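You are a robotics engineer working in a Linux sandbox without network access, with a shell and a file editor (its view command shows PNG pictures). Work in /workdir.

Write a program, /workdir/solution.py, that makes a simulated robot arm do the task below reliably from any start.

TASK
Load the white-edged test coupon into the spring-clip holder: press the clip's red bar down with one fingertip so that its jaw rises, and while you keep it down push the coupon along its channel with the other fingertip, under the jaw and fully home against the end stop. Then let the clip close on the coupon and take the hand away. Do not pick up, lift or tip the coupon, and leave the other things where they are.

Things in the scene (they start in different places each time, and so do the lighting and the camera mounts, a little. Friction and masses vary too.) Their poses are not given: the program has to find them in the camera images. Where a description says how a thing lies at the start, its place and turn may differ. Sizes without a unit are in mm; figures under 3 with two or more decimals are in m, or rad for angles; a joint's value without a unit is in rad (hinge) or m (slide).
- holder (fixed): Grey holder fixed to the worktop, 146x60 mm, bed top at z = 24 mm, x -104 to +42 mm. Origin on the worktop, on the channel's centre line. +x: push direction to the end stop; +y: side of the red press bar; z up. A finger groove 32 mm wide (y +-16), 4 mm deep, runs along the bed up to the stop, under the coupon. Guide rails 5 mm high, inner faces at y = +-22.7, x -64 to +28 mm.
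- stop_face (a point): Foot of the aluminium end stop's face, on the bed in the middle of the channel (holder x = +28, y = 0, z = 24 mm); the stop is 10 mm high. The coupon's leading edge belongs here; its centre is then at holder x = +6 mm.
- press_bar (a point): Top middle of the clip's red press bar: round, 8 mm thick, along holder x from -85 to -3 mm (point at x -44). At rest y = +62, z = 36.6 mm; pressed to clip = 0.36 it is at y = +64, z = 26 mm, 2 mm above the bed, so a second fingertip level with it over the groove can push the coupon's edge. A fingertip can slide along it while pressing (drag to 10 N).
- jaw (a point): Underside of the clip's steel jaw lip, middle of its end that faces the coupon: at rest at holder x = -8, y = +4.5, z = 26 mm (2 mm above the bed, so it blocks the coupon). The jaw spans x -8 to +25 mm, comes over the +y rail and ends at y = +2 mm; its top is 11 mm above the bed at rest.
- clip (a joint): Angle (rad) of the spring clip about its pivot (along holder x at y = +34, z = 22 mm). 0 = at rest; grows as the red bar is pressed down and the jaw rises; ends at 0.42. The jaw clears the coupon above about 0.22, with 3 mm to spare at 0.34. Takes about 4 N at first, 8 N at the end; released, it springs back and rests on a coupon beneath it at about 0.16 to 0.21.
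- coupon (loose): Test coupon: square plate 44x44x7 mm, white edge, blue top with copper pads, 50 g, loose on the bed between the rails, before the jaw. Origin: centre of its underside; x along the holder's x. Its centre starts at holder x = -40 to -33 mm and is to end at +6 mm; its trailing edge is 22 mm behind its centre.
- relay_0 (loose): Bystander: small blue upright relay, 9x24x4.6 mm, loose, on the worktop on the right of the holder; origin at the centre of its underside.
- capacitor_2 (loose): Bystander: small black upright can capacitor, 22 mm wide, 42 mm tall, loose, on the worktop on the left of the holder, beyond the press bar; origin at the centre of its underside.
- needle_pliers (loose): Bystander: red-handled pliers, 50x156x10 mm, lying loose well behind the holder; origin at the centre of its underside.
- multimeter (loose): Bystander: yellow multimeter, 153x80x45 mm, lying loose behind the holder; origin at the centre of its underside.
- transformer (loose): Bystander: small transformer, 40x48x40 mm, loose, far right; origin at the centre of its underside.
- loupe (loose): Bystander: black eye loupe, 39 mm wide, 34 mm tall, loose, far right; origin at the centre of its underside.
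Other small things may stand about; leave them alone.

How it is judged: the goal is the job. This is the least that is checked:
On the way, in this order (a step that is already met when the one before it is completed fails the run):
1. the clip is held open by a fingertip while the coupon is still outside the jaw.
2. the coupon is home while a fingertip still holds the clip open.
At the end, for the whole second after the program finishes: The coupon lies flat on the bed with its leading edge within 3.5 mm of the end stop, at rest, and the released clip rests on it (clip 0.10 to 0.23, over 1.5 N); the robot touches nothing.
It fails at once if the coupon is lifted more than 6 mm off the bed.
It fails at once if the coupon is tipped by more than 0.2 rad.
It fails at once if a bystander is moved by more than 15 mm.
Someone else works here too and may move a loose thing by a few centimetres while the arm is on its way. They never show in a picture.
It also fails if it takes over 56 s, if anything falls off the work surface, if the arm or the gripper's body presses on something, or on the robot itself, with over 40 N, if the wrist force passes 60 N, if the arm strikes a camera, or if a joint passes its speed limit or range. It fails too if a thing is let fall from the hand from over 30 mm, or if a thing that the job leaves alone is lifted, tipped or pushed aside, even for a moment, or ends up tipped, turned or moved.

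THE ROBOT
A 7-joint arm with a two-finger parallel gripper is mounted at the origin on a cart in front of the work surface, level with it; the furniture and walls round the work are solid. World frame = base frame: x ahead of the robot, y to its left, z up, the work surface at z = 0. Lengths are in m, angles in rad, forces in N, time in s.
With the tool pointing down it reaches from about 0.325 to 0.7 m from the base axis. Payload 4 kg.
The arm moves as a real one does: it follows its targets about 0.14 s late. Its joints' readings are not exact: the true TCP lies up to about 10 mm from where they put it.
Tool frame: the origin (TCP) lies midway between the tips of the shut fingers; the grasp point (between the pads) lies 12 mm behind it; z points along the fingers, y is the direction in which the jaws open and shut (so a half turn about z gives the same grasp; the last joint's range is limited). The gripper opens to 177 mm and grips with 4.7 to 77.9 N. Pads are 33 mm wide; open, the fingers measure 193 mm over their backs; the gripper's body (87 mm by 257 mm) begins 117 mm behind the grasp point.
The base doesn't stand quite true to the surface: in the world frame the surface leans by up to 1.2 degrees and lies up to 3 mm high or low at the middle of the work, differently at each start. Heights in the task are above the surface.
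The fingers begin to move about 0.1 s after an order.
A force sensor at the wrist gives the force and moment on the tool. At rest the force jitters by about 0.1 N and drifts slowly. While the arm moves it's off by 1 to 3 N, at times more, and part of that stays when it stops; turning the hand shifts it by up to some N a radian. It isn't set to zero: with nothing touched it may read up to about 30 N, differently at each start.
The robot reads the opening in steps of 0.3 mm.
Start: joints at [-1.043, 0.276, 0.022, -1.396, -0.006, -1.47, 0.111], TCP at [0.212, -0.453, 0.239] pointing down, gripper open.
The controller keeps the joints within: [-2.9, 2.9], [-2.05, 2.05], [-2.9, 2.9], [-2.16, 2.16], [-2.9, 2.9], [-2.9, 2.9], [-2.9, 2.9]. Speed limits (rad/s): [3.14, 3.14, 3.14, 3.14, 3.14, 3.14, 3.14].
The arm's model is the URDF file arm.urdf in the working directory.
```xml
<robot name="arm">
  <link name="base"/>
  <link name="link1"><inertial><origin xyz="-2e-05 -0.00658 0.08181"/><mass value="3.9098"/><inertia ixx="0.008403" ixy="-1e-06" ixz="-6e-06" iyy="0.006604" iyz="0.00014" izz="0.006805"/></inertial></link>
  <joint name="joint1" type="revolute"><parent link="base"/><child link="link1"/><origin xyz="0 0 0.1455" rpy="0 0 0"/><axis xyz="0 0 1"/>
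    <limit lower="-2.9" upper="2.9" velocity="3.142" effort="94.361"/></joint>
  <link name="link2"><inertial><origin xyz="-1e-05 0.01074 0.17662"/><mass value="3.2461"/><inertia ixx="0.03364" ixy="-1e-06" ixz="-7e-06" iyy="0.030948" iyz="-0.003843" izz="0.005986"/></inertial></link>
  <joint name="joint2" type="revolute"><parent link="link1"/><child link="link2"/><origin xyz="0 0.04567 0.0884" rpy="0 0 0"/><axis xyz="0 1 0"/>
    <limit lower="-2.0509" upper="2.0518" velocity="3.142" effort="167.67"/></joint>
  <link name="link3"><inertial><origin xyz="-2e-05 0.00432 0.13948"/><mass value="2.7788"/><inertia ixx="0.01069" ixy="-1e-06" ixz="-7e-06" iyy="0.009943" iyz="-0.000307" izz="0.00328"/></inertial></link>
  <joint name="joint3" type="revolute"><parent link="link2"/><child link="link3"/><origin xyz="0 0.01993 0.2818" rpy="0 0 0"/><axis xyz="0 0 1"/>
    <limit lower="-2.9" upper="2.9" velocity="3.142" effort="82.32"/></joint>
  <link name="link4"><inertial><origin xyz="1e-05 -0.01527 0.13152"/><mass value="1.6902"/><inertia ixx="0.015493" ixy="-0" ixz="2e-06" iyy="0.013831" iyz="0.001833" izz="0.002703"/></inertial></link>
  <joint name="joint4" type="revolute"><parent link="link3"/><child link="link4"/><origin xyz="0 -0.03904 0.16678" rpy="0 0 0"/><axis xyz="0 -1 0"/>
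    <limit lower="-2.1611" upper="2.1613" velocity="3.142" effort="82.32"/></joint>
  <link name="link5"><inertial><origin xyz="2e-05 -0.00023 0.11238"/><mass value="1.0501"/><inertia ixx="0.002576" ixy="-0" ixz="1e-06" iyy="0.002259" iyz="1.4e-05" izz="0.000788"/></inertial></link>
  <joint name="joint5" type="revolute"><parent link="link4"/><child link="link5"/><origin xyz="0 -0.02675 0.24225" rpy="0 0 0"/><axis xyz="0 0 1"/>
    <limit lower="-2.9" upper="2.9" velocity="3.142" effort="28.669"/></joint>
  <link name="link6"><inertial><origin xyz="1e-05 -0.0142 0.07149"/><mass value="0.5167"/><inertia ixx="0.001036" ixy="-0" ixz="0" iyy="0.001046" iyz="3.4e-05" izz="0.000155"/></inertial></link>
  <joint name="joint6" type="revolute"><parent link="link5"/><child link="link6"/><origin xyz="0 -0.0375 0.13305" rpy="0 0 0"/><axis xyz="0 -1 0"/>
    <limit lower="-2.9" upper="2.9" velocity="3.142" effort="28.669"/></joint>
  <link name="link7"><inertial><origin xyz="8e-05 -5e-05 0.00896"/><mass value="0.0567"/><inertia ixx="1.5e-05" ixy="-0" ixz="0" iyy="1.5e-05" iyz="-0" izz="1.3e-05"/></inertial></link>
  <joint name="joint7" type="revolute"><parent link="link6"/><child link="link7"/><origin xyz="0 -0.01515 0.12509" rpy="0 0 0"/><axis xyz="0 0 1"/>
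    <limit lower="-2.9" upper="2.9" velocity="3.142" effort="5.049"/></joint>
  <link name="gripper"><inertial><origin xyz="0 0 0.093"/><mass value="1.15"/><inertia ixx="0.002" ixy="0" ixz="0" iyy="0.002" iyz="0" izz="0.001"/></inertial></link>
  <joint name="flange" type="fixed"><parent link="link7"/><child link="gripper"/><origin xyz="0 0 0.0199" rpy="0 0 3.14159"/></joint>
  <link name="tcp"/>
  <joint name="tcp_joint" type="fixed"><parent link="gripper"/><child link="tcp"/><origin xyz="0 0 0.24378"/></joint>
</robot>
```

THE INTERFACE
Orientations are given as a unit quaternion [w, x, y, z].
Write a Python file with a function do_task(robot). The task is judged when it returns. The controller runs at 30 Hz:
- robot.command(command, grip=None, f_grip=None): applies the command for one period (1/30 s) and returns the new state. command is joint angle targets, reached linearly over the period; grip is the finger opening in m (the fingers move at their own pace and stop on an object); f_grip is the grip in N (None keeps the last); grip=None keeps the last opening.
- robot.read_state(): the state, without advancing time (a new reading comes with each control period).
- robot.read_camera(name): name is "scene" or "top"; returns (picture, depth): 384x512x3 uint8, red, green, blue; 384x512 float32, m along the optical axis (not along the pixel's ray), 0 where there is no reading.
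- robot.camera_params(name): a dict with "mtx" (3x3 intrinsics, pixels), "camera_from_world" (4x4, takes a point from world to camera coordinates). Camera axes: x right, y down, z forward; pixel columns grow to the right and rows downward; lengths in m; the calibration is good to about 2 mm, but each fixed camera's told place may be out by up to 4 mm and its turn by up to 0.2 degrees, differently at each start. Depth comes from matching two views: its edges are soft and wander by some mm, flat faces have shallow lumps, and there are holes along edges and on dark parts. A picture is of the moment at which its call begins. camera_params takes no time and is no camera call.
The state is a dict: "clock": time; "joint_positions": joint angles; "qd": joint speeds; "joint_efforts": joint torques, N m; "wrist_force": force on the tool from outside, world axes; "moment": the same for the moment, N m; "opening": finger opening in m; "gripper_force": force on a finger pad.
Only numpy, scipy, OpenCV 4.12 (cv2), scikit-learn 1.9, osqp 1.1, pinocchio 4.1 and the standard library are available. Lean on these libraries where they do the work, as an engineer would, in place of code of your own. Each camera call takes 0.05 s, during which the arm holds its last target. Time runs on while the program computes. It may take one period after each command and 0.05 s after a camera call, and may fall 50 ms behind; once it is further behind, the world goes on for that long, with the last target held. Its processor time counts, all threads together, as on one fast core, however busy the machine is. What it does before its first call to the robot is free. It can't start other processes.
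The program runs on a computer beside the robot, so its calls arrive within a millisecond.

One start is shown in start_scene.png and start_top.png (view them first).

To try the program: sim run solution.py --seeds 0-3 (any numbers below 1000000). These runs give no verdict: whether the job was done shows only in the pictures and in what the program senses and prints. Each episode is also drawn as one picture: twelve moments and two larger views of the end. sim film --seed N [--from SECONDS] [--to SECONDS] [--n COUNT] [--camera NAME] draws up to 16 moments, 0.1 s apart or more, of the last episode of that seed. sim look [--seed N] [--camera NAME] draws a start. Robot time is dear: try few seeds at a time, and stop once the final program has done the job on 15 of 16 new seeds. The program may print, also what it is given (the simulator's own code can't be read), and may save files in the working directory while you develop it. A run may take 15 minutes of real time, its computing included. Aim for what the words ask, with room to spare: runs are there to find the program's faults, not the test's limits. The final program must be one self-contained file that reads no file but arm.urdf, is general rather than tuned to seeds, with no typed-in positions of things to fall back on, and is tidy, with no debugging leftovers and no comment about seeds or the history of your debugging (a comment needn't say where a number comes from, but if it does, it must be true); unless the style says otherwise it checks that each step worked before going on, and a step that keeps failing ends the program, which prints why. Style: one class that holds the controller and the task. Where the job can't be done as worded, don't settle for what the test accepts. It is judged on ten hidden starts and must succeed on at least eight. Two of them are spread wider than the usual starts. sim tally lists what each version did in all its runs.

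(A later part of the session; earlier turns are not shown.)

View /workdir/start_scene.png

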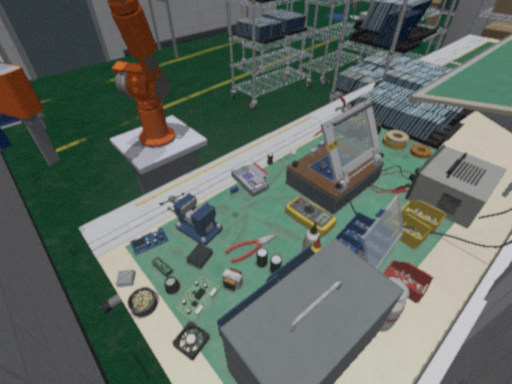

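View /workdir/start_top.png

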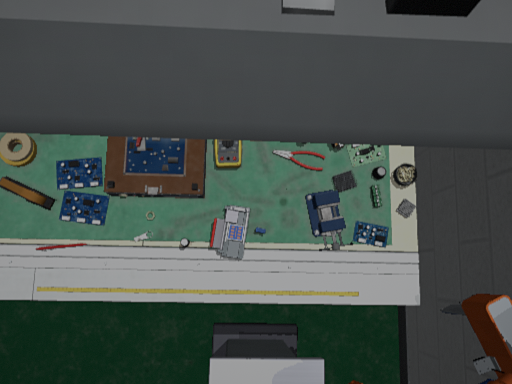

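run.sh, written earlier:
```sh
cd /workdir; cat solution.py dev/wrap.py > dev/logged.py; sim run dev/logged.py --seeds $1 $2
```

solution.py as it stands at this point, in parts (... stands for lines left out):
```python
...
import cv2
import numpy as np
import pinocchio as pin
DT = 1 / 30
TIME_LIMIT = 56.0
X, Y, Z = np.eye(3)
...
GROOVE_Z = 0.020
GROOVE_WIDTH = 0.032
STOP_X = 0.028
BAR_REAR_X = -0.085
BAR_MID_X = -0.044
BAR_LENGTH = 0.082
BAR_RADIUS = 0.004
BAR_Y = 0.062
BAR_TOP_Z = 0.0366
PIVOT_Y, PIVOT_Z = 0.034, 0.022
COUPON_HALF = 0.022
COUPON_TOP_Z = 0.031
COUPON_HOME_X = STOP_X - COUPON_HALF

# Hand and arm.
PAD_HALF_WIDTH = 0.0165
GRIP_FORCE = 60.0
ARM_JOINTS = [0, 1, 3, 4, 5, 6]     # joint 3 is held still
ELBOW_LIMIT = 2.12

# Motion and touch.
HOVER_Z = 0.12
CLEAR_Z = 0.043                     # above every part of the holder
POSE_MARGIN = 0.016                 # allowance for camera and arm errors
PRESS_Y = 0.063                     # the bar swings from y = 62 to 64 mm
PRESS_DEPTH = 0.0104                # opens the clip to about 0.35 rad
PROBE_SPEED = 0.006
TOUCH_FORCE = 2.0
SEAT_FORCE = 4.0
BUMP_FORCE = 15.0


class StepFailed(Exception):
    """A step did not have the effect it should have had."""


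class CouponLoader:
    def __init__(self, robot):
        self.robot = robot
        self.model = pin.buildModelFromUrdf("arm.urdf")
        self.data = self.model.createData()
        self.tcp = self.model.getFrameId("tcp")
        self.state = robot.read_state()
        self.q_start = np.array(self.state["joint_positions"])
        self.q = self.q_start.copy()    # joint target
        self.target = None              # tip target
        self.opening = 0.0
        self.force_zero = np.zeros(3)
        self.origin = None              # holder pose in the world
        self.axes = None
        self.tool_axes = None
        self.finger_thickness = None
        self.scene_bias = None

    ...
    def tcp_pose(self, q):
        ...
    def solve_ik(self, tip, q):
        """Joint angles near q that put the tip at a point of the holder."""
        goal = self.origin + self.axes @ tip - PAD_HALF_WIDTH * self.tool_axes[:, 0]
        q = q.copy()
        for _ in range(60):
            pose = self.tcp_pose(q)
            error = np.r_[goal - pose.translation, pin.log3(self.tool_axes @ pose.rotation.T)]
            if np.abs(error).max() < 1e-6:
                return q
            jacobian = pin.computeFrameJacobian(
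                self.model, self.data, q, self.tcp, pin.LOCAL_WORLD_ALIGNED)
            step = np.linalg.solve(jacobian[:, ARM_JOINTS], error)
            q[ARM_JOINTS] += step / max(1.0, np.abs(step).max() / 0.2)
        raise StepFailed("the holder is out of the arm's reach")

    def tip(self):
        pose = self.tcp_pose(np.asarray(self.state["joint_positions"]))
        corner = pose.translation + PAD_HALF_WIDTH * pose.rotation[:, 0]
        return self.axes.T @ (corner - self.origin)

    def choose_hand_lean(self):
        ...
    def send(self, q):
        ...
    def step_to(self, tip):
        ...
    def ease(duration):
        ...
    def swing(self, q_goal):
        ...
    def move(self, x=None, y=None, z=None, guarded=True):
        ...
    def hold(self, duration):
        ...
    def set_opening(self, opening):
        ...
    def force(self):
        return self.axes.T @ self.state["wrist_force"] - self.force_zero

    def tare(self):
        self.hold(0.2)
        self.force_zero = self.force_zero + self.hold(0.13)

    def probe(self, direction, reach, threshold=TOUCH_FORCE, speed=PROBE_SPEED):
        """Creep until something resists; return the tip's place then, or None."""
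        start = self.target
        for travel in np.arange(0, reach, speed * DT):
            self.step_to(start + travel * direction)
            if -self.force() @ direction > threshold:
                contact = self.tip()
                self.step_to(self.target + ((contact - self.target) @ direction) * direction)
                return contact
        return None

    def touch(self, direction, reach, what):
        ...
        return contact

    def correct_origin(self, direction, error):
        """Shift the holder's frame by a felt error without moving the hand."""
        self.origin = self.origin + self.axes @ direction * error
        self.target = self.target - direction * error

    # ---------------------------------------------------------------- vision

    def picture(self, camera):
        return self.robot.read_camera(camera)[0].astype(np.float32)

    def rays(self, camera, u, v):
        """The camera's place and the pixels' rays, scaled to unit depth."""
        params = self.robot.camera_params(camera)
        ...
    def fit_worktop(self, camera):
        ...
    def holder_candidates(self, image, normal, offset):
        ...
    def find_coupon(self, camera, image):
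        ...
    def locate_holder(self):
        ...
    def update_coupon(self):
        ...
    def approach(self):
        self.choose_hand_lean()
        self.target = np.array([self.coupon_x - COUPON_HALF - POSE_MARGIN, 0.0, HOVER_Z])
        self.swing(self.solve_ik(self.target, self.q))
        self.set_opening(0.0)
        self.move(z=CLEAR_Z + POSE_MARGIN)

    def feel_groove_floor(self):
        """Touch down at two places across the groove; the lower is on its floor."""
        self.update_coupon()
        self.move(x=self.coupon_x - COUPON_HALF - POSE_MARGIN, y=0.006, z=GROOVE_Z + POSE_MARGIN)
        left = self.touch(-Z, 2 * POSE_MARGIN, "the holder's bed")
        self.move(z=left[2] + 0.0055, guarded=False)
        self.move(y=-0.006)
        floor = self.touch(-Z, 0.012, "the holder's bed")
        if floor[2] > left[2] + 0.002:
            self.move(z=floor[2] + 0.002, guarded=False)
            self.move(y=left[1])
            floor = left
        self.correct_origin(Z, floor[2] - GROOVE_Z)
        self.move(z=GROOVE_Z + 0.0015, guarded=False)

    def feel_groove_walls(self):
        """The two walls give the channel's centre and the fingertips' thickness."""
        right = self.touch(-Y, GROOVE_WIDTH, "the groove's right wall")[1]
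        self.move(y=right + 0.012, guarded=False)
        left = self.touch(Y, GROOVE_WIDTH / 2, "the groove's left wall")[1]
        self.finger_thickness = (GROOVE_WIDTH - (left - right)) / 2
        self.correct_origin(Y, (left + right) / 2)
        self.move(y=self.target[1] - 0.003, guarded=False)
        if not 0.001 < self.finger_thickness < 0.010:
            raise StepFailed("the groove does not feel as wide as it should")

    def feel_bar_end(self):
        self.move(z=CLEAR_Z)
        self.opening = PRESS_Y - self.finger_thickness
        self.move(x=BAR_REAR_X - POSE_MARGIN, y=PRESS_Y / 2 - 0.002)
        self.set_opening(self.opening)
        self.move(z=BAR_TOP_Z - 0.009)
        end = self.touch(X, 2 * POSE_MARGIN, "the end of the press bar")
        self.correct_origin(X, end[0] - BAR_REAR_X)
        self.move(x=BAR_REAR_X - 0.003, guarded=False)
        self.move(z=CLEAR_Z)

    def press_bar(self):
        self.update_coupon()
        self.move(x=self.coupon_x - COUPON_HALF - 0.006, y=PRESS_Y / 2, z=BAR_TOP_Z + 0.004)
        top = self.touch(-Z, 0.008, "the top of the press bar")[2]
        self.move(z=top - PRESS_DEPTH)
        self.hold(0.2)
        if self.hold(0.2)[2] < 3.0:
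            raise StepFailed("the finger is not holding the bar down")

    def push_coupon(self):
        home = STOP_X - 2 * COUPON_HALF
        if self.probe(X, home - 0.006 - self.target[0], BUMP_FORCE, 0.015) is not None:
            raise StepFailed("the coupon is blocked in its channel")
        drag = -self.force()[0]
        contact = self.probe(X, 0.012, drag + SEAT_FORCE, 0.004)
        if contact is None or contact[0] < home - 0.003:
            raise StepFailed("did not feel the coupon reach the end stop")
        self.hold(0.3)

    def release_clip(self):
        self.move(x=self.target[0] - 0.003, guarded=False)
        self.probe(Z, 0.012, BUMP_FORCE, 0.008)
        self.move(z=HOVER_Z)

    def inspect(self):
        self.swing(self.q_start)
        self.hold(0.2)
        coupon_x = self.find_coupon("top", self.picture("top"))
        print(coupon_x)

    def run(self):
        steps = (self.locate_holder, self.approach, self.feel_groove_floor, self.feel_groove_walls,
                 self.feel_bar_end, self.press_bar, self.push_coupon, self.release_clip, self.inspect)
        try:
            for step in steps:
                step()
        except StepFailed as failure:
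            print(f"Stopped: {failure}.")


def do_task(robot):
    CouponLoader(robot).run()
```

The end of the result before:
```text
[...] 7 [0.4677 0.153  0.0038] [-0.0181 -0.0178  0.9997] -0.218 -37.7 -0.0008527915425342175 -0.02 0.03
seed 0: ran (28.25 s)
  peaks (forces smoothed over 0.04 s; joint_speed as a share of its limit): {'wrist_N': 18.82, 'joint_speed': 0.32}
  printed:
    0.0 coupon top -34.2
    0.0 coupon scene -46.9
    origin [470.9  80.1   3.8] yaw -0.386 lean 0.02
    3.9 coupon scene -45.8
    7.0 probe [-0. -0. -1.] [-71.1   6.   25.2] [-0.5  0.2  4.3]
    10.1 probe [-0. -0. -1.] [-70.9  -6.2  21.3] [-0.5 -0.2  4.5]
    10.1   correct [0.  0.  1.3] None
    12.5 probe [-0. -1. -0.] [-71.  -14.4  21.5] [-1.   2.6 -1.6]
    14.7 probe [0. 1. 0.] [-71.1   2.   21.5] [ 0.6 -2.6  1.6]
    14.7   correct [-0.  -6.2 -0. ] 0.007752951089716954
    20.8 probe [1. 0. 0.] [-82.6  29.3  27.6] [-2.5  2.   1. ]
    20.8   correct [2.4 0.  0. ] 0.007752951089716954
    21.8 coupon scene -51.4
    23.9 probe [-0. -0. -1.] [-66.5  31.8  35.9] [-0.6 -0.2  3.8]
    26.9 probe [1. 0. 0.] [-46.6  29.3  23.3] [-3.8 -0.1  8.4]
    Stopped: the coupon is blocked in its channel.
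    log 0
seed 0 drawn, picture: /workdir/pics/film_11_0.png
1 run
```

```bash
cd /workdir; cat > dev/pl.py <<'E'
import pickle,sys,numpy as np
np.set_printoptions(precision=1,suppress=True,linewidth=200,floatmode='fixed')
L=pickle.load(open(f"data/r_{sys.argv[1]}.pkl","rb"))["log"]
for r in L[(L[:,0]>float(sys.argv[2]))&(L[:,0]<float(sys.argv[3]))][::int(sys.argv[4])]:print("%.2f"%r[0],r[1:4],r[4:7],"F",r[7:10],r[10:12])
E
python dev/pl.py 0 6.8 7.6 1; echo; python dev/pl.py 0 12.2 13 2; echo; python dev/pl.py 0 20.3 21.3 2; echo;  python dev/pl.py 0 23.5 30 2
```

View /workdir/pics/film_11_0.png

```text
6.83 [-71.0   6.0  25.0] [-71.1   6.0  25.8] F [-0.2  0.0  0.1] [0.5 0.0]
6.87 [-71.0   6.0  24.8] [-71.1   6.0  25.6] F [-0.1  0.1  0.0] [0.5 0.0]
6.90 [-71.0   6.0  24.6] [-71.1   6.0  25.4] F [-0.2 -0.2  0.4] [0.5 0.0]
6.93 [-71.0   6.0  24.4] [-71.1   6.0  25.2] F [-0.3  0.0  1.8] [0.5 1.0]
6.97 [-71.0   6.0  24.2] [-71.1   6.0  25.2] F [-0.5 -0.2  2.9] [0.5 1.4]
7.00 [-71.0   6.0  25.2] [-71.1   6.0  25.1] F [-0.5  0.2  4.3] [0.5 2.1]
7.03 [-71.0   6.0  25.2] [-71.1   6.0  25.1] F [-0.3 -0.2  4.2] [0.5 2.0]
7.07 [-71.0   6.0  25.3] [-71.1   6.0  25.1] F [-0.4 -0.0  4.5] [0.5 2.3]
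7.10 [-71.0   6.0  25.6] [-71.1   6.0  25.1] F [-0.4  0.1  4.1] [0.5 2.0]
7.13 [-71.0   6.0  26.1] [-71.1   6.0  25.1] F [-0.5 -0.0  4.3] [0.5 2.2]
7.17 [-71.0   6.0  26.8] [-71.1   6.0  25.1] F [-0.4  0.0  4.3] [0.5 2.1]
7.20 [-71.0   6.0  27.5] [-71.1   6.0  25.1] F [-0.4  0.1  4.2] [0.5 2.1]
7.23 [-71.0   6.0  28.3] [-71.1   6.0  25.1] F [-0.3  0.2  4.3] [0.5 2.1]
7.27 [-71.0   6.0  29.1] [-71.1   6.0  25.1] F [-0.4  0.1  3.9] [0.5 2.1]
7.30 [-71.0   6.0  29.7] [-71.2   5.9  25.3] F [1.3 1.2 0.5] [0.5 0.1]
7.33 [-71.0   6.0  30.2] [-72.2   4.9  25.4] F [-0.2 -0.3 -0.7] [0.5 0.0]
7.37 [-71.0   6.0  30.5] [-73.0   4.1  25.8] F [-0.1 -0.2 -0.1] [0.5 0.0]
7.40 [-71.0   6.0  30.7] [-73.4   3.8  26.3] F [-0.4 -0.2  0.2] [0.5 0.0]
7.43 [-71.0   6.0  30.7] [-73.4   3.8  27.0] F [-0.1 -0.2 -0.0] [0.5 0.0]
7.47 [-71.0   6.0  30.7] [-73.0   4.2  27.7] F [-0.2 -0.0  0.0] [0.5 0.0]
7.50 [-71.0   5.8  30.7] [-72.5   4.7  28.2] F [ 0.0 -0.1  0.2] [0.5 0.0]
7.53 [-71.0   5.4  30.7] [-71.9   5.3  28.7] F [ 0.2  0.5 -0.1] [0.5 0.0]
7.57 [-71.0   4.8  30.7] [-71.6   5.6  29.1] F [0.3 0.4 0.1] [0.5 0.0]

12.23 [-71.0 -14.6  21.5] [-71.0 -13.8  21.5] F [-0.3  0.1 -0.4] [0.5 0.0]
12.30 [-71.0 -15.0  21.5] [-71.0 -14.2  21.5] F [-0.5  0.1 -0.6] [0.5 0.0]
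12.37 [-71.0 -15.4  21.5] [-71.0 -14.4  21.5] F [-0.5  1.1 -0.9] [0.5 0.5]
12.43 [-71.0 -15.8  21.5] [-71.0 -14.4  21.5] F [-1.0  2.1 -1.3] [0.5 1.0]
12.50 [-71.0 -14.4  21.5] [-71.0 -14.4  21.5] F [-0.7  2.3 -1.4] [0.5 1.1]
12.57 [-71.0 -13.9  21.5] [-71.0 -14.4  21.5] F [-0.8  2.5 -1.6] [0.5 1.2]
12.63 [-71.0 -12.3  21.5] [-71.0 -14.4  21.5] F [-0.8  2.3 -1.2] [0.5 1.1]
12.70 [-71.0  -9.8  21.5] [-71.2 -14.3  21.5] F [-0.1 -0.3 -0.4] [0.5 0.0]
12.77 [-71.0  -7.1  21.5] [-71.9 -13.5  21.7] F [-0.4 -0.5 -0.2] [0.5 0.0]
12.83 [-71.0  -4.6  21.5] [-72.0 -11.1  21.8] F [-0.6 -0.4 -0.2] [0.5 0.0]
12.90 [-71.0  -3.0  21.5] [-71.6  -7.9  21.9] F [-0.7  0.1 -0.6] [0.5 0.0]
12.97 [-71.0  -2.5  21.5] [-70.7  -5.0  21.9] F [0.3 0.3 0.0] [0.5 0.0]

20.33 [-83.8  29.5  27.6] [-84.6  29.5  27.6] F [0.0 0.2 0.1] [55.2  0.0]
20.40 [-83.4  29.5  27.6] [-84.2  29.5  27.6] F [-0.1  0.0  0.1] [55.2  0.0]
20.47 [-83.0  29.5  27.6] [-83.8  29.5  27.6] F [ 0.0 -0.0  0.0] [55.2  0.0]
20.53 [-82.6  29.5  27.6] [-83.4  29.5  27.6] F [0.2 0.2 0.0] [55.2  0.0]
20.60 [-82.2  29.5  27.6] [-83.0  29.5  27.6] F [0.1 0.3 0.1] [55.2  0.2]
20.67 [-81.8  29.5  27.6] [-82.7  29.5  27.6] F [-0.0  0.2 -0.1] [55.2  0.1]
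20.73 [-81.4  29.5  27.6] [-82.6  29.4  27.6] F [-1.2  1.0  0.3] [55.2  0.6]
20.80 [-81.0  29.5  27.6] [-82.6  29.3  27.6] F [-2.0  1.7  0.6] [55.2  1.0]
20.87 [-85.0  29.5  27.6] [-85.0  29.2  27.6] F [-2.4  2.0  0.5] [55.2  1.1]
20.93 [-85.4  29.5  27.6] [-85.1  29.2  27.6] F [-2.4  1.9  0.4] [55.2  1.2]
21.00 [-86.2  29.5  27.6] [-85.1  29.2  27.6] F [-2.8  2.1  0.8] [55.2  1.4]
21.07 [-87.2  29.5  27.6] [-85.2  29.3  27.6] F [-1.7  1.3  0.8] [55.2  0.9]
21.13 [-87.9  29.5  27.6] [-85.5  29.3  27.2] F [-0.1  0.3 -0.0] [55.2  0.0]
21.20 [-88.0  29.5  27.6] [-85.9  29.6  27.0] F [-0.1  0.2  0.2] [55.2  0.0]
21.27 [-88.0  29.5  27.8] [-86.1  29.9  27.1] F [-0.0  0.4  0.4] [55.2  0.0]

23.52 [-66.7  31.5  36.8] [-66.0  32.4  38.2] F [-0.4  0.2  0.2] [55.2  0.0]
23.58 [-66.7  31.5  36.4] [-66.2  32.1  37.6] F [0.2 0.0 0.1] [55.2  0.0]
23.65 [-66.7  31.5  36.0] [-66.4  32.0  37.1] F [-0.1 -0.5  0.1] [55.2  0.0]
23.72 [-66.7  31.5  35.6] [-66.5  31.8  36.6] F [-0.3 -0.2  0.4] [55.2  0.0]
23.78 [-66.7  31.5  35.2] [-66.5  31.8  36.1] F [ 0.1 -0.1  0.8] [55.2  0.2]
23.85 [-66.7  31.5  34.8] [-66.5  31.8  35.9] F [-0.3 -0.3  3.0] [55.2  1.3]
23.92 [-66.7  31.5  35.9] [-66.5  31.7  35.8] F [-0.5 -0.3  3.9] [55.2  1.8]
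23.98 [-66.7  31.5  35.4] [-66.5  31.7  35.8] F [-0.6 -0.3  4.0] [55.2  1.8]
24.05 [-66.7  31.5  34.0] [-66.5  31.7  35.8] F [-0.6 -0.1  4.3] [55.2  1.9]
24.12 [-66.7  31.5  31.9] [-66.5  31.9  35.2] F [-1.6  1.1  5.3] [55.2  2.5]
24.18 [-66.7  31.5  29.5] [-66.4  32.3  33.9] F [-3.7  2.8  6.6] [55.2  3.4]
24.25 [-66.7  31.5  27.4] [-66.3  32.9  32.1] F [-5.3  4.9  7.8] [55.2  4.2]
24.32 [-66.7  31.5  26.0] [-66.3  33.4  30.2] F [-6.5  5.9  8.3] [55.2  4.7]
24.38 [-66.7  31.5  25.5] [-66.3  33.8  28.6] F [-6.8  6.5  8.2] [55.4  4.9]
24.45 [-66.7  31.5  25.5] [-66.3  34.1  27.5] F [-6.9  6.7  8.4] [55.4  5.0]
24.52 [-66.7  31.5  25.5] [-66.3  34.2  27.0] F [-7.0  6.9  8.5] [55.4  5.0]
24.58 [-66.7  31.5  25.5] [-66.3  34.3  26.7] F [-6.9  7.1  8.5] [55.4  5.0]
24.65 [-66.7  31.5  25.5] [-66.3  34.3  26.6] F [-7.2  7.1  8.6] [55.4  5.0]
24.72 [-66.7  31.5  25.5] [-66.3  34.3  26.5] F [-7.1  7.0  8.4] [55.4  5.0]
24.78 [-66.7  31.5  25.5] [-66.3  34.3  26.5] F [-7.2  7.0  8.4] [55.4  5.0]
24.85 [-66.7  31.5  25.5] [-66.3  34.3  26.5] F [-7.1  7.0  8.5] [55.4  5.0]
24.92 [-65.7  31.5  25.5] [-66.3  34.3  26.5] F [-7.0  7.1  8.6] [55.4  5.0]
24.98 [-64.7  31.5  25.5] [-66.3  34.3  26.2] F [-6.4  7.5  8.8] [55.4  5.2]
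25.05 [-63.7  31.5  25.5] [-66.3  34.3  25.9] F [-5.6  8.2  8.7] [55.4  5.4]
25.12 [-62.7  31.5  25.5] [-66.2  34.4  25.5] F [-7.6  7.9  8.7] [55.4  5.3]
25.18 [-61.7  31.5  25.5] [-66.2  34.5  25.1] F [-9.2  7.7  8.5] [55.4  5.3]
25.25 [-60.7  31.5  25.5] [-66.1  34.5  24.9] F [-9.6  8.3  8.7] [55.4  5.4]
25.32 [-59.7  31.5  25.5] [-65.6  34.2  24.8] F [-9.3  7.9  8.9] [55.4  5.4]
25.38 [-58.7  31.5  25.5] [-65.0  33.9  24.8] F [-9.5  8.0  8.6] [55.4  5.3]
25.45 [-57.7  31.5  25.5] [-64.3  33.5  24.7] F [-9.1  6.9  8.9] [55.4  5.2]
25.52 [-56.7  31.5  25.5] [-63.4  33.0  24.6] F [-8.1  5.4  8.6] [55.4  4.8]
25.58 [-55.7  31.5  25.5] [-62.7  32.6  24.4] F [-8.8  5.6  8.4] [55.2  4.4]
25.65 [-54.7  31.5  25.5] [-61.7  32.3  24.4] F [-8.6  4.4  9.1] [55.2  4.2]
25.72 [-53.7  31.5  25.5] [-61.0  32.1  24.2] F [-8.7  4.2  8.7] [55.2  4.2]
25.78 [-52.7  31.5  25.5] [-60.2  31.9  24.2] F [-8.9  4.2  8.7] [55.2  4.2]
25.85 [-51.7  31.5  25.5] [-59.4  31.6  24.1] F [-8.9  3.4  8.8] [55.2  4.3]
25.92 [-50.7  31.5  25.5] [-58.5  31.4  24.0] F [-8.9  3.2  8.7] [55.2  4.3]
25.98 [-49.7  31.5  25.5] [-57.7  31.2  23.9] F [-9.1  2.8  9.1] [55.2  4.3]
26.05 [-48.7  31.5  25.5] [-56.9  31.0  23.8] F [-9.3  2.4  9.3] [55.2  4.4]
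26.12 [-47.7  31.5  25.5] [-56.1  30.8  23.8] F [-9.1  1.9  9.2] [55.2  4.4]
26.18 [-46.7  31.5  25.5] [-55.2  30.7  23.7] F [-9.3  1.7  9.0] [55.2  4.4]
26.25 [-45.7  31.5  25.5] [-54.4  30.5  23.7] F [-9.1  1.4  9.2] [55.2  4.4]
26.32 [-44.7  31.5  25.5] [-53.5  30.4  23.6] F [-9.4  1.1  8.9] [55.2  4.5]
26.38 [-43.7  31.5  25.5] [-52.7  30.2  23.5] F [-10.0   0.7   9.4] [55.2  4.7]
26.45 [-42.7  31.5  25.5] [-51.9  30.1  23.5] F [-10.5   0.9  10.1] [55.2  5.0]
26.52 [-41.7  31.5  25.5] [-51.2  30.0  23.5] F [-11.3   1.1  10.6] [55.2  5.2]
26.58 [-40.7  31.5  25.5] [-50.5  29.9  23.5] F [-12.0   0.9  11.2] [55.2  5.6]
26.65 [-39.7  31.5  25.5] [-49.7  29.8  23.4] F [-12.1   0.8  11.7] [55.2  5.8]
26.72 [-38.7  31.5  25.5] [-49.1  29.7  23.4] F [-12.7   0.6  12.3] [55.2  6.2]
26.78 [-37.7  31.5  25.5] [-48.3  29.6  23.4] F [-12.6   0.1  12.6] [55.2  6.3]
26.85 [-36.7  31.5  25.5] [-47.6  29.5  23.3] F [-14.4   0.2  13.0] [55.2  6.5]
26.92 [-35.7  31.5  25.5] [-46.6  29.3  23.3] F [-15.9  -0.5   6.3] [55.2  3.4]
```

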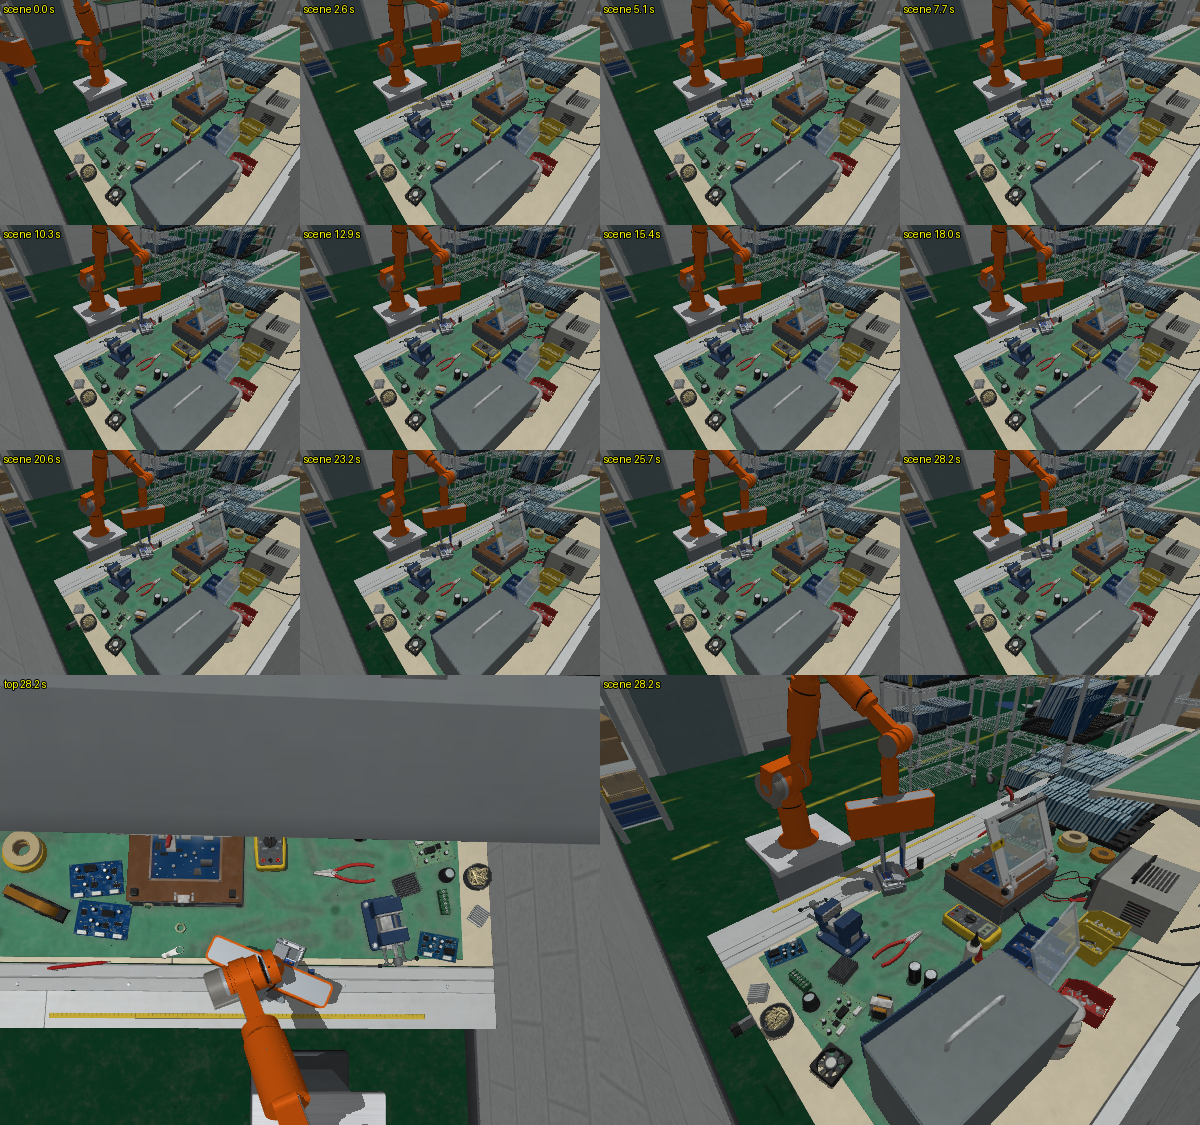

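```bash
cd /workdir; python - <<'E'
s=open("solution.py").read()
def rep(a,b):
    global s
    assert s.count(a)==1,a
    s=s.replace(a,b)
rep('''PIVOT_Y, PIVOT_Z = 0.034, 0.022
''','')
rep('''PRESS_Y = 0.063                     # the bar swings from y = 62 to 64 mm
PRESS_DEPTH = 0.0104                # opens the clip to about 0.35 rad
''','''FINGER_SPAN = 0.063                 # between the fingertips' centres while loading
PRESS_DEPTH = 0.0102                # opens the clip to about 0.35 rad
PRESS_ROLL = 0.003                  # the bar carries the finger outward as it goes down
SLIDE_SPEED = 0.010
SERVO_GAIN = 3.0                    # 1/s
''')
rep('''BUMP_FORCE = 15.0
''','''BUMP_FORCE = 15.0
JAM_FORCE = 20.0
HOLD_FORCE = 2.5                    # least force of a bar that is held down
''')
rep('''COUPON_HOME_X = STOP_X - COUPON_HALF
''','''COUPON_HOME_X = STOP_X - COUPON_HALF
HOME_TOLERANCE = 0.003
''')
rep('''        self.origin = None              # holder pose in the world
        self.axes = None
        self.tool_axes = None
        self.finger_thickness = None
        self.scene_bias = None
''','''        self.origin = None              # holder pose, as the top camera sees it
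        self.axes = None
        self.felt_offset = np.zeros(3)  # from there to where the arm feels it
        self.tool_axes = None
        self.finger_thickness = None
        self.bar_top = None
        self.coupon_x = None
        self.scene_bias = None          # scene camera's coupon x less the top camera's
''')
rep("goal = self.origin + self.axes @ tip - PAD","goal = self.origin + self.axes @ (tip + self.felt_offset)\n        goal -= PAD")
rep("return self.axes.T @ (corner - self.origin)","return self.axes.T @ (corner - self.origin) - self.felt_offset")
rep("self.origin = self.origin + self.axes @ direction * error","self.felt_offset = self.felt_offset + direction * error")
rep("threshold=TOUCH_FORCE, speed=PROBE_SPEED","speed=PROBE_SPEED")
rep("direction > threshold","direction > TOUCH_FORCE")
rep('''    # ---------------------------------------------------------------- vision
''','''    def slide_step(self, speed):
        """One period along the pressed bar.

        The bar's drag bends the soft arm by several mm, also across the
        motion, so y and z are servoed on the joint readings.
        """
        wanted = np.array([0.0, (FINGER_SPAN + PRESS_ROLL) / 2, self.bar_top - PRESS_DEPTH])
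        velocity = SERVO_GAIN * (wanted - self.tip())
        velocity[0] = speed
        self.step_to(self.target + velocity * DT)
        if self.force()[2] < HOLD_FORCE and self.tip()[0] < COUPON_HOME_X - COUPON_HALF - HOME_TOLERANCE:
            raise StepFailed("the finger slipped off the press bar")
        if np.linalg.norm(self.force()) > 1.5 * JAM_FORCE:
            raise StepFailed("the hand jammed while sliding along the press bar")

    # ---------------------------------------------------------------- vision
''')
a=s.index("    def feel_groove_floor");b=s.index("    def run(self)")
s=s[:a]+'''    def feel_groove_floor(self):
        """Touch down at two places across the groove; the lower is on its floor."""
        self.update_coupon()
        spread = 0.007
        self.move(x=self.coupon_x - COUPON_HALF - POSE_MARGIN, y=spread, z=0.038)
        left = self.touch(-Z, 2 * POSE_MARGIN, "the holder's bed")
        self.move(z=left[2] + 0.007, guarded=False)
        self.move(y=-spread)
        floor = self.touch(-Z, 0.018, "the holder's bed")
        if floor[2] > left[2] + 0.002:
            self.move(z=floor[2] + 0.003, guarded=False)
            self.move(y=spread)
            floor = left
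        self.correct_origin(Z, floor[2] - GROOVE_Z)
        self.move(z=GROOVE_Z + 0.0015, guarded=False)

    def feel_groove_walls(self):
        """The two walls give the channel's centre and the fingertips' thickness."""
        right = self.touch(-Y, 0.022, "the groove's right wall")[1]
        self.move(y=right + 0.012, guarded=False)
        left = self.touch(Y, 0.012, "the groove's left wall")[1]
        self.finger_thickness = (GROOVE_WIDTH - (left - right)) / 2
        self.correct_origin(Y, (left + right) / 2)
        self.move(y=self.target[1] - 0.003, guarded=False)
        if not 0.001 < self.finger_thickness < 0.010:
            raise StepFailed("the groove does not feel as wide as it should")

    def feel_bar_end(self):
        self.move(z=CLEAR_Z)
        self.opening = FINGER_SPAN - self.finger_thickness
        self.move(x=BAR_REAR_X - POSE_MARGIN, y=BAR_Y - FINGER_SPAN / 2)
        self.set_opening(self.opening)
        self.move(z=BAR_TOP_Z - 0.008)
        end = self.touch(X, 2 * POSE_MARGIN, "the end of the press bar")
        self.correct_origin(X, end[0] - BAR_REAR_X)
        self.move(x=BAR_REAR_X - 0.004, guarded=False)
        self.move(z=CLEAR_Z)

    def press_bar(self):
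        self.update_coupon()
        self.move(x=self.coupon_x - COUPON_HALF - 0.006, y=(FINGER_SPAN - PRESS_ROLL) / 2, z=BAR_TOP_Z + 0.004)
        self.bar_top = self.touch(-Z, 0.009, "the top of the press bar")[2]
        self.move(y=self.target[1] + PRESS_ROLL, z=self.bar_top - PRESS_DEPTH, guarded=False)
        self.hold(0.2)
        if self.hold(0.2)[2] < HOLD_FORCE:
            raise StepFailed("the finger is not holding the bar down")

    def push_coupon(self):
        home = COUPON_HOME_X - COUPON_HALF
        drags = []
        while self.tip()[0] < home - 0.005:
            self.slide_step(SLIDE_SPEED)
            drags.append(-self.force()[0])
            if drags[-1] > JAM_FORCE:
                raise StepFailed("the coupon is blocked in its channel")
        drag = np.median(drags[-20:])
        while -self.force()[0] < drag + SEAT_FORCE and self.tip()[0] < home + 0.005:
            self.slide_step(SLIDE_SPEED / 2)
        self.hold(0.3)
        print("seat", self.tip() * 1e3, drag, self.force())
        if abs(self.tip()[0] - home) > HOME_TOLERANCE:
            raise StepFailed("did not feel the coupon reach the end stop")

    def release_clip(self):
        """Draw back from the coupon's edge, so as not to lift it, then let the bar up."""
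        back = self.tip()[0] - 0.002
        while self.tip()[0] > back:
            self.slide_step(-1.5 * SLIDE_SPEED)
        self.move(*(self.tip() - 0.002 * X), guarded=False)
        rise = np.array([0.0, -PRESS_ROLL / PRESS_DEPTH, 1.0]) * PROBE_SPEED * DT
        while self.force()[2] > HOLD_FORCE / 2 and self.target[2] < CLEAR_Z:
            self.step_to(self.target + rise)
        print("released", (self.bar_top - self.tip()[2]) * 1e3)
        self.move(z=HOVER_Z)

    def inspect(self):
        self.swing(self.q_start)
        self.hold(0.2)
        coupon_x = self.find_coupon("top", self.picture("top"))

'''+s[b:]
open("solution.py","w").write(s)
E
sh dev/run.sh 0-0;  python dev/pl.py 1 23.5 37 3
```

```text
seed 0: ran (40.4 s)
  peaks (forces smoothed over 0.04 s; joint_speed as a share of its limit): {'wrist_N': 17.2, 'joint_speed': 0.32}
  printed:
    0.0 coupon top -34.2
    0.0 coupon scene -46.9
    origin [470.9  80.1   3.8] yaw -0.386 lean 0.02
    3.9 coupon scene -45.8
    7.3 probe [-0. -0. -1.] [-71.1   7.   25.2] [-0.5  0.3  4.1]
    10.7 probe [-0. -0. -1.] [-70.9  -7.2  21.3] [-0.4  0.   3.8]
    10.7   correct [0.  0.  1.3] None
    12.9 probe [-0. -1. -0.] [-71.  -14.4  21.5] [-0.7  2.7 -1.4]
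    15.1 probe [0. 1. 0.] [-71.1   2.   21.5] [ 0.4 -2.4  1.4]
    15.1   correct [-0.  -6.2 -0. ] 0.007751066139126803
    21.3 probe [1. 0. 0.] [-82.5  30.3  28.6] [-2.   1.9  0.8]
    21.3   correct [2.5 0.  0. ] 0.007751066139126803
    22.3 coupon scene -49.3
    24.4 probe [-0. -0. -1.] [-64.2  30.1  36.1] [-0.4 -0.3  3.6]
    seat [-16.8  32.9  25.7] 8.196990668525114 [-13.5   2.7  10. ]
    released 4.961540440808761
    39.0 coupon top 5.7
    log 1
seed 0 drawn, picture: /workdir/pics/film_12_0.png
1 run
23.52 [-64.5  30.0  40.0] [-64.7  30.1  40.5] F [-0.2  0.1  0.0] [55.2  0.0]
23.62 [-64.5  30.0  39.4] [-64.7  30.0  40.3] F [ 0.0 -0.1 -0.1] [55.2  0.0]
23.72 [-64.5  30.0  38.8] [-64.8  29.8  39.9] F [-0.3 -0.3  0.2] [55.2  0.0]
23.82 [-64.5  30.0  38.2] [-64.2  30.3  39.6] F [ 0.2 -0.1 -0.1] [55.2  0.0]
23.92 [-64.5  30.0  37.6] [-63.6  30.8  39.2] F [ 0.2 -0.2 -0.1] [55.2  0.0]
24.02 [-64.5  30.0  37.0] [-63.6  30.8  38.5] F [-0.1  0.0 -0.2] [55.2  0.0]
24.12 [-64.5  30.0  36.4] [-64.0  30.5  37.6] F [0.1 0.1 0.1] [55.2  0.0]
24.22 [-64.5  30.0  35.8] [-64.2  30.2  36.8] F [0.2 0.2 0.3] [55.2  0.0]
24.32 [-64.5  30.0  35.2] [-64.1  30.1  36.2] F [-0.0 -0.1  1.5] [55.2  0.7]
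24.42 [-64.5  30.0  36.1] [-64.2  30.1  36.1] F [-0.3 -0.2  3.7] [55.2  1.7]
24.52 [-64.5  30.3  35.1] [-64.2  30.1  36.0] F [-0.4 -0.2  3.8] [55.2  1.8]
24.62 [-64.5  31.2  32.2] [-64.1  30.3  35.5] F [-1.3  0.9  5.2] [55.2  2.4]
24.72 [-64.5  32.2  28.7] [-64.0  31.1  33.3] F [-3.6  2.0  6.3] [55.2  3.1]
24.82 [-64.5  32.9  26.4] [-63.7  32.0  30.5] F [-1.7  1.1  6.6] [55.2  3.3]
24.92 [-64.5  33.0  25.9] [-63.5  32.6  28.1] F [-1.8  1.0  6.9] [55.2  3.6]
25.02 [-64.5  33.0  25.9] [-63.5  32.8  27.1] F [-1.7  0.9  7.2] [55.2  3.6]
25.12 [-64.5  33.0  25.9] [-63.5  32.9  26.8] F [-1.6  0.6  7.3] [55.2  3.7]
25.22 [-64.5  33.0  25.9] [-63.5  32.9  26.7] F [-1.6  0.8  7.4] [55.2  3.7]
25.32 [-64.5  33.0  25.9] [-63.5  32.9  26.7] F [-1.6  0.9  7.3] [55.2  3.7]
25.42 [-63.5  33.0  25.7] [-63.5  32.9  26.6] F [-1.6  1.2  7.4] [55.2  3.7]
25.52 [-62.5  33.0  25.5] [-63.5  33.0  26.1] F [-1.8  1.3  7.5] [55.2  3.8]
25.62 [-61.5  33.0  25.6] [-63.5  33.0  25.5] F [-1.4  2.4  7.8] [55.2  4.1]
25.72 [-60.5  33.0  25.7] [-63.2  33.0  25.1] F [-3.7  2.6  7.9] [55.2  4.1]
25.82 [-59.5  33.1  26.0] [-63.1  32.8  25.2] F [-5.1  3.9  8.3] [55.2  4.3]
25.92 [-58.5  33.1  26.2] [-63.0  32.9  25.1] F [-6.5  4.2  8.2] [55.2  4.3]
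26.02 [-57.5  33.2  26.4] [-62.9  32.8  25.1] F [-7.9  4.3  8.4] [55.2  4.4]
26.12 [-56.5  33.2  26.7] [-62.8  32.9  25.1] F [-9.0  4.3  8.4] [55.2  4.3]
26.22 [-55.5  33.3  26.9] [-62.0  32.7  25.2] F [-8.8  3.5  7.9] [55.2  4.2]
26.32 [-54.5  33.4  27.1] [-61.2  32.5  25.4] F [-8.0  2.6  7.9] [55.2  4.0]
26.42 [-53.5  33.5  27.3] [-60.4  32.4  25.5] F [-8.1  2.4  7.9] [55.2  4.0]
26.52 [-52.5  33.7  27.4] [-59.4  32.4  25.6] F [-8.6  2.4  7.8] [55.2  3.9]
26.62 [-51.5  33.9  27.5] [-58.6  32.3  25.6] F [-8.3  1.7  7.8] [55.2  3.9]
26.72 [-50.5  34.1  27.6] [-57.7  32.4  25.7] F [-7.9  1.5  7.7] [55.2  3.9]
26.82 [-49.5  34.3  27.6] [-56.9  32.4  25.7] F [-8.1  1.1  7.7] [55.2  3.9]
26.92 [-48.5  34.4  27.7] [-55.9  32.5  25.7] F [-8.6  0.9  6.6] [55.2  3.8]
27.02 [-47.5  34.6  27.7] [-54.9  32.5  25.8] F [-8.1  0.9  7.9] [55.2  3.9]
27.12 [-46.5  34.8  27.8] [-54.1  32.5  25.7] F [-8.1  0.8  7.5] [55.2  4.0]
27.22 [-45.5  34.9  27.8] [-53.3  32.5  25.7] F [-8.4  0.4  7.8] [55.2  3.9]
27.32 [-44.5  35.0  27.9] [-52.3  32.6  25.7] F [-8.2  0.4  7.5] [55.2  3.9]
27.42 [-43.5  35.2  28.0] [-51.4  32.7  25.8] F [-8.1  0.1  7.7] [55.2  3.8]
27.52 [-42.5  35.2  28.0] [-50.4  32.8  25.8] F [-8.0  0.5  7.7] [55.2  3.8]
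27.62 [-41.5  35.3  28.0] [-49.2  33.0  25.9] F [-7.5  0.0  7.7] [55.2  3.8]
27.72 [-40.5  35.3  28.0] [-48.4  33.0  25.9] F [-8.0  0.1  7.5] [55.2  3.8]
27.82 [-39.5  35.3  28.1] [-47.5  33.0  25.9] F [-8.0  0.1  7.8] [55.2  3.9]
27.92 [-38.5  35.3  28.1] [-46.5  33.1  25.9] F [-8.2 -0.0  7.7] [55.2  3.8]
28.02 [-37.5  35.2  28.1] [-45.5  33.1  25.9] F [-8.2  0.2  7.6] [55.2  3.8]
28.12 [-36.5  35.2  28.1] [-44.5  33.2  25.9] F [-8.1  0.2  7.7] [55.2  3.8]
28.22 [-35.5  35.2  28.1] [-43.5  33.2  25.9] F [-8.5  0.4  7.5] [55.2  3.8]
28.32 [-34.5  35.1  28.1] [-42.5  33.2  25.9] F [-8.2  0.6  7.6] [55.2  3.8]
28.42 [-33.5  35.0  28.1] [-41.4  33.3  26.0] F [-8.5  0.5  7.9] [55.2  3.8]
28.52 [-32.5  34.9  28.0] [-40.4  33.3  26.0] F [-8.2  0.3  7.6] [55.2  3.8]
28.62 [-31.5  34.8  28.0] [-39.4  33.3  26.0] F [-8.0  0.9  7.5] [55.2  3.9]
28.72 [-30.5  34.8  28.0] [-38.5  33.3  26.0] F [-8.0  1.3  7.7] [55.2  3.9]
28.82 [-29.5  34.7  28.0] [-37.5  33.3  26.0] F [-8.2  0.9  7.5] [55.2  3.9]
28.92 [-28.5  34.6  28.0] [-36.5  33.3  26.0] F [-8.4  1.0  7.7] [55.2  4.0]
29.02 [-27.5  34.5  28.0] [-35.5  33.3  26.0] F [-8.3  1.4  8.2] [55.2  4.0]
29.12 [-26.5  34.4  28.0] [-34.5  33.2  26.0] F [-8.2  1.4  7.9] [55.2  4.0]
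29.22 [-25.5  34.3  27.9] [-33.5  33.2  26.0] F [-8.2  1.1  7.6] [55.2  3.9]
29.32 [-24.5  34.3  27.9] [-32.5  33.2  25.9] F [-8.5  1.3  8.1] [55.2  4.0]
29.42 [-23.5  34.2  27.9] [-31.5  33.2  25.9] F [-8.2  1.3  8.2] [55.2  4.0]
29.52 [-22.5  34.2  27.9] [-30.6  33.1  25.9] F [-8.6  1.6  8.0] [55.2  4.0]
29.62 [-21.5  34.2  27.9] [-29.6  33.1  25.9] F [-8.9  1.5  7.7] [55.2  4.0]
29.72 [-20.5  34.1  27.9] [-28.7  33.0  25.9] F [-8.2  1.2  7.7] [55.2  4.0]
29.82 [-19.5  34.1  27.9] [-27.7  33.0  25.9] F [-8.8  1.6  8.0] [55.2  4.0]
29.92 [-18.5  34.1  28.0] [-26.7  33.0  25.9] F [-8.5  1.4  7.9] [55.2  4.0]
30.02 [-17.5  34.1  28.0] [-25.8  33.0  25.9] F [-8.2  1.1  7.9] [55.2  4.0]
30.12 [-16.5  34.1  28.0] [-24.8  32.9  25.9] F [-8.4  0.9  8.1] [55.2  3.9]
30.22 [-15.5  34.2  28.0] [-23.8  32.9  25.9] F [-8.0  0.8  8.0] [55.2  3.9]
30.32 [-14.5  34.2  28.0] [-22.8  32.9  25.9] F [-8.3  0.9  7.9] [55.2  3.9]
30.42 [-13.5  34.2  28.0] [-21.8  32.9  25.9] F [-8.0  0.9  7.7] [55.2  3.9]
30.52 [-12.5  34.2  28.0] [-20.8  32.9  25.9] F [-7.9  0.7  7.9] [55.2  3.9]
30.62 [-12.0  34.3  28.0] [-19.9  32.9  25.9] F [-8.3  0.8  7.9] [55.2  3.8]
30.72 [-11.5  34.3  28.1] [-19.2  32.9  25.9] F [-8.3  0.7  7.8] [55.2  3.9]
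30.82 [-11.0  34.3  28.1] [-18.7  32.9  25.9] F [-8.1  0.6  7.9] [55.2  3.8]
30.92 [-10.5  34.3  28.1] [-18.2  33.0  25.9] F [-8.0  0.6  7.8] [55.2  3.8]
31.02 [-10.0  34.3  28.1] [-17.7  33.0  25.9] F [-8.5  0.9  7.7] [55.2  3.9]
31.12 [-9.5 34.3 28.1] [-17.2  33.0  25.9] F [-8.4  0.7  7.6] [55.2  3.8]
31.22 [-9.0 34.3 28.1] [-17.0  33.0  25.9] F [-9.4  1.3  8.3] [55.2  4.3]
31.32 [-8.5 34.4 28.1] [-16.9  32.9  25.8] F [-10.5   1.8   8.8] [55.2  5.0]
31.42 [-8.0 34.4 28.2] [-16.9  32.9  25.8] F [-11.6   2.2   9.3] [55.2  5.5]
31.52 [-7.7 34.4 28.2] [-16.8  32.9  25.7] F [-12.9   2.5   9.8] [55.2  6.3]
31.62 [-7.7 34.4 28.2] [-16.8  32.9  25.7] F [-13.4   2.6  10.1] [55.2  6.6]
31.72 [-7.7 34.4 28.2] [-16.8  32.9  25.7] F [-13.5   2.7  10.1] [55.2  6.6]
31.82 [-8.2 34.4 28.2] [-16.8  32.9  25.7] F [-13.4   2.7  10.2] [55.2  6.7]
31.92 [-9.7 34.4 28.3] [-16.8  32.9  25.7] F [-13.6   2.7  10.2] [55.2  6.6]
32.02 [-11.2  34.5  28.3] [-16.8  32.9  25.7] F [-13.5   2.7  10.2] [55.2  6.5]
32.12 [-12.7  34.5  28.4] [-16.9  32.9  25.7] F [-9.5  2.5  9.5] [55.2  5.1]
32.22 [-14.2  34.5  28.4] [-17.0  33.0  25.8] F [-6.2  1.2  8.0] [55.2  4.0]
32.32 [-15.7  34.5  28.5] [-17.1  32.9  26.1] F [-4.0  0.8  7.5] [55.2  3.7]
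32.42 [-17.2  34.5  28.4] [-17.2  32.9  26.4] F [-2.2  0.3  7.5] [55.2  3.6]
32.52 [-18.7  34.6  28.2] [-17.4  32.9  26.7] F [-0.2 -0.4  7.2] [55.2  3.4]
32.62 [-20.2  34.6  28.0] [-17.4  33.0  26.6] F [ 0.4 -1.1  7.2] [55.2  3.3]
32.72 [-21.7  34.6  27.8] [-17.5  32.9  26.6] F [ 1.1 -0.1  7.4] [55.2  3.4]
32.82 [-23.2  34.6  27.6] [-17.9  32.8  26.7] F [ 2.6 -0.0  7.2] [55.2  3.5]
32.92 [-24.7  34.7  27.3] [-17.9  32.7  27.0] F [3.3 0.7 7.3] [55.2  3.6]
33.02 [-26.2  34.8  27.0] [-18.0  32.7  27.1] F [5.1 0.6 7.2] [55.2  3.6]
33.12 [-27.7  34.8  26.6] [-18.2  32.7  27.3] F [6.3 1.6 7.5] [55.2  3.7]
33.22 [-29.2  35.0  26.2] [-18.4  32.6  27.3] F [7.6 2.5 7.7] [55.2  3.9]
33.32 [-30.7  35.1  25.7] [-18.7  32.5  27.4] F [8.7 3.0 7.8] [55.2  4.0]
33.42 [-31.0  35.1  25.6] [-19.7  32.3  27.1] F [8.6 2.8 7.5] [55.2  3.9]
33.52 [-29.3  34.7  25.9] [-19.8  32.3  27.1] F [8.6 3.2 7.5] [55.2  3.9]
33.62 [-26.1  33.8  26.5] [-19.8  32.3  27.1] F [8.4 3.3 7.4] [55.2  4.0]
33.72 [-22.8  32.9  27.0] [-19.7  32.4  27.3] F [3.5 1.0 8.4] [55.2  3.9]
33.82 [-21.1  32.5  27.3] [-19.9  32.5  27.3] F [3.3 0.6 7.5] [55.2  3.6]
33.92 [-20.9  32.4  27.5] [-19.7  32.6  27.3] F [ 2.1 -0.1  7.4] [55.2  3.4]
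34.02 [-20.9  32.2  28.1] [-19.6  32.5  27.5] F [1.0 0.6 7.4] [55.2  3.5]
34.12 [-20.9  32.0  28.7] [-19.6  32.4  27.7] F [0.5 1.6 7.4] [55.2  3.7]
34.22 [-20.9  31.8  29.3] [-19.6  32.3  27.9] F [0.4 1.5 7.3] [55.2  3.6]
34.32 [-20.9  31.7  29.9] [-19.6  32.3  28.1] F [0.6 2.2 6.9] [55.2  3.7]
34.42 [-20.9  31.5  30.5] [-19.6  32.2  28.2] F [0.5 2.5 7.3] [55.2  3.7]
34.52 [-20.9  31.3  31.1] [-19.6  32.1  28.4] F [0.8 3.2 7.3] [55.2  3.8]
34.62 [-20.9  31.1  31.7] [-19.6  32.0  28.9] F [0.6 3.2 7.2] [55.2  3.7]
34.72 [-20.9  31.0  32.3] [-19.6  31.9  29.5] F [0.8 3.1 7.3] [55.2  3.6]
34.82 [-20.9  30.8  32.9] [-19.6  31.7  30.0] F [0.7 3.2 7.0] [55.2  3.5]
34.92 [-20.9  30.6  33.5] [-19.6  31.6  30.5] F [1.2 3.7 4.9] [55.2  2.5]
35.02 [-20.9  30.4  34.1] [-20.1  30.8  30.9] F [2.0 2.4 2.2] [55.2  1.3]
35.12 [-20.9  30.3  34.6] [-22.0  28.5  31.3] F [ 0.4 -0.4 -0.1] [55.2  0.0]
35.22 [-20.9  30.3  35.8] [-22.3  28.1  32.2] F [-0.0 -0.2 -0.2] [55.2  0.0]
35.32 [-20.9  30.3  40.3] [-22.0  28.5  34.3] F [ 0.1 -0.2 -0.1] [55.2  0.0]
35.42 [-20.9  30.3  48.8] [-21.6  29.0  38.8] F [ 0.0 -0.4 -0.5] [55.2  0.0]
35.52 [-20.9  30.3  60.8] [-21.2  29.4  46.7] F [ 0.2 -0.2 -0.2] [55.2  0.0]
35.62 [-20.9  30.3  74.8] [-21.0  29.8  57.7] F [-0.0 -0.0 -0.0] [55.2  0.0]
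35.72 [-20.9  30.3  89.2] [-20.8  30.0  70.9] F [-0.2  0.2 -0.3] [55.2  0.0]
35.82 [-20.9  30.3 102.1] [-20.7  30.1  84.8] F [ 0.3  0.3 -0.4] [55.2  0.0]
35.92 [-20.9  30.3 111.8] [-20.6  30.2  97.8] F [-0.0 -0.1  0.6] [55.2  0.0]
36.02 [-20.9  30.3 117.7] [-20.6  30.2 108.2] F [ 0.3 -0.4  0.6] [55.2  0.0]
36.12 [-20.9  30.3 119.8] [-20.6  30.2 115.0] F [ 0.0 -0.3  0.6] [55.2  0.0]
36.22 [-20.9  30.3 120.0] [-20.8  30.1 118.3] F [ 0.1 -0.3  0.3] [55.2  0.0]
36.32 [-20.9  30.3 120.0] [-20.9  29.9 119.4] F [ 0.1 -0.0 -0.0] [55.2  0.0]
36.42 [-20.9  30.3 120.0] [-20.4  29.3 119.8] F [-0.4  0.2 -0.2] [55.2  0.0]
36.52 [-20.9  30.3 120.0] [-18.8  27.5 120.4] F [ 0.5  0.2 -0.3] [55.2  0.0]
36.62 [-20.9  30.3 120.0] [-15.1  23.3 121.5] F [-0.5  0.7  0.1] [55.2  0.0]
36.72 [-20.9  30.3 120.0] [ -9.0  15.8 123.4] F [-0.2  0.2 -0.3] [55.2  0.0]
36.82 [-20.9  30.3 120.0] [ -0.1   4.4 126.1] F [ 0.1  0.1 -0.2] [55.2  0.0]
36.92 [-20.9  30.3 120.0] [ 11.2 -11.4 129.7] F [ 0.2  1.2 -0.4] [55.2  0.0]
```

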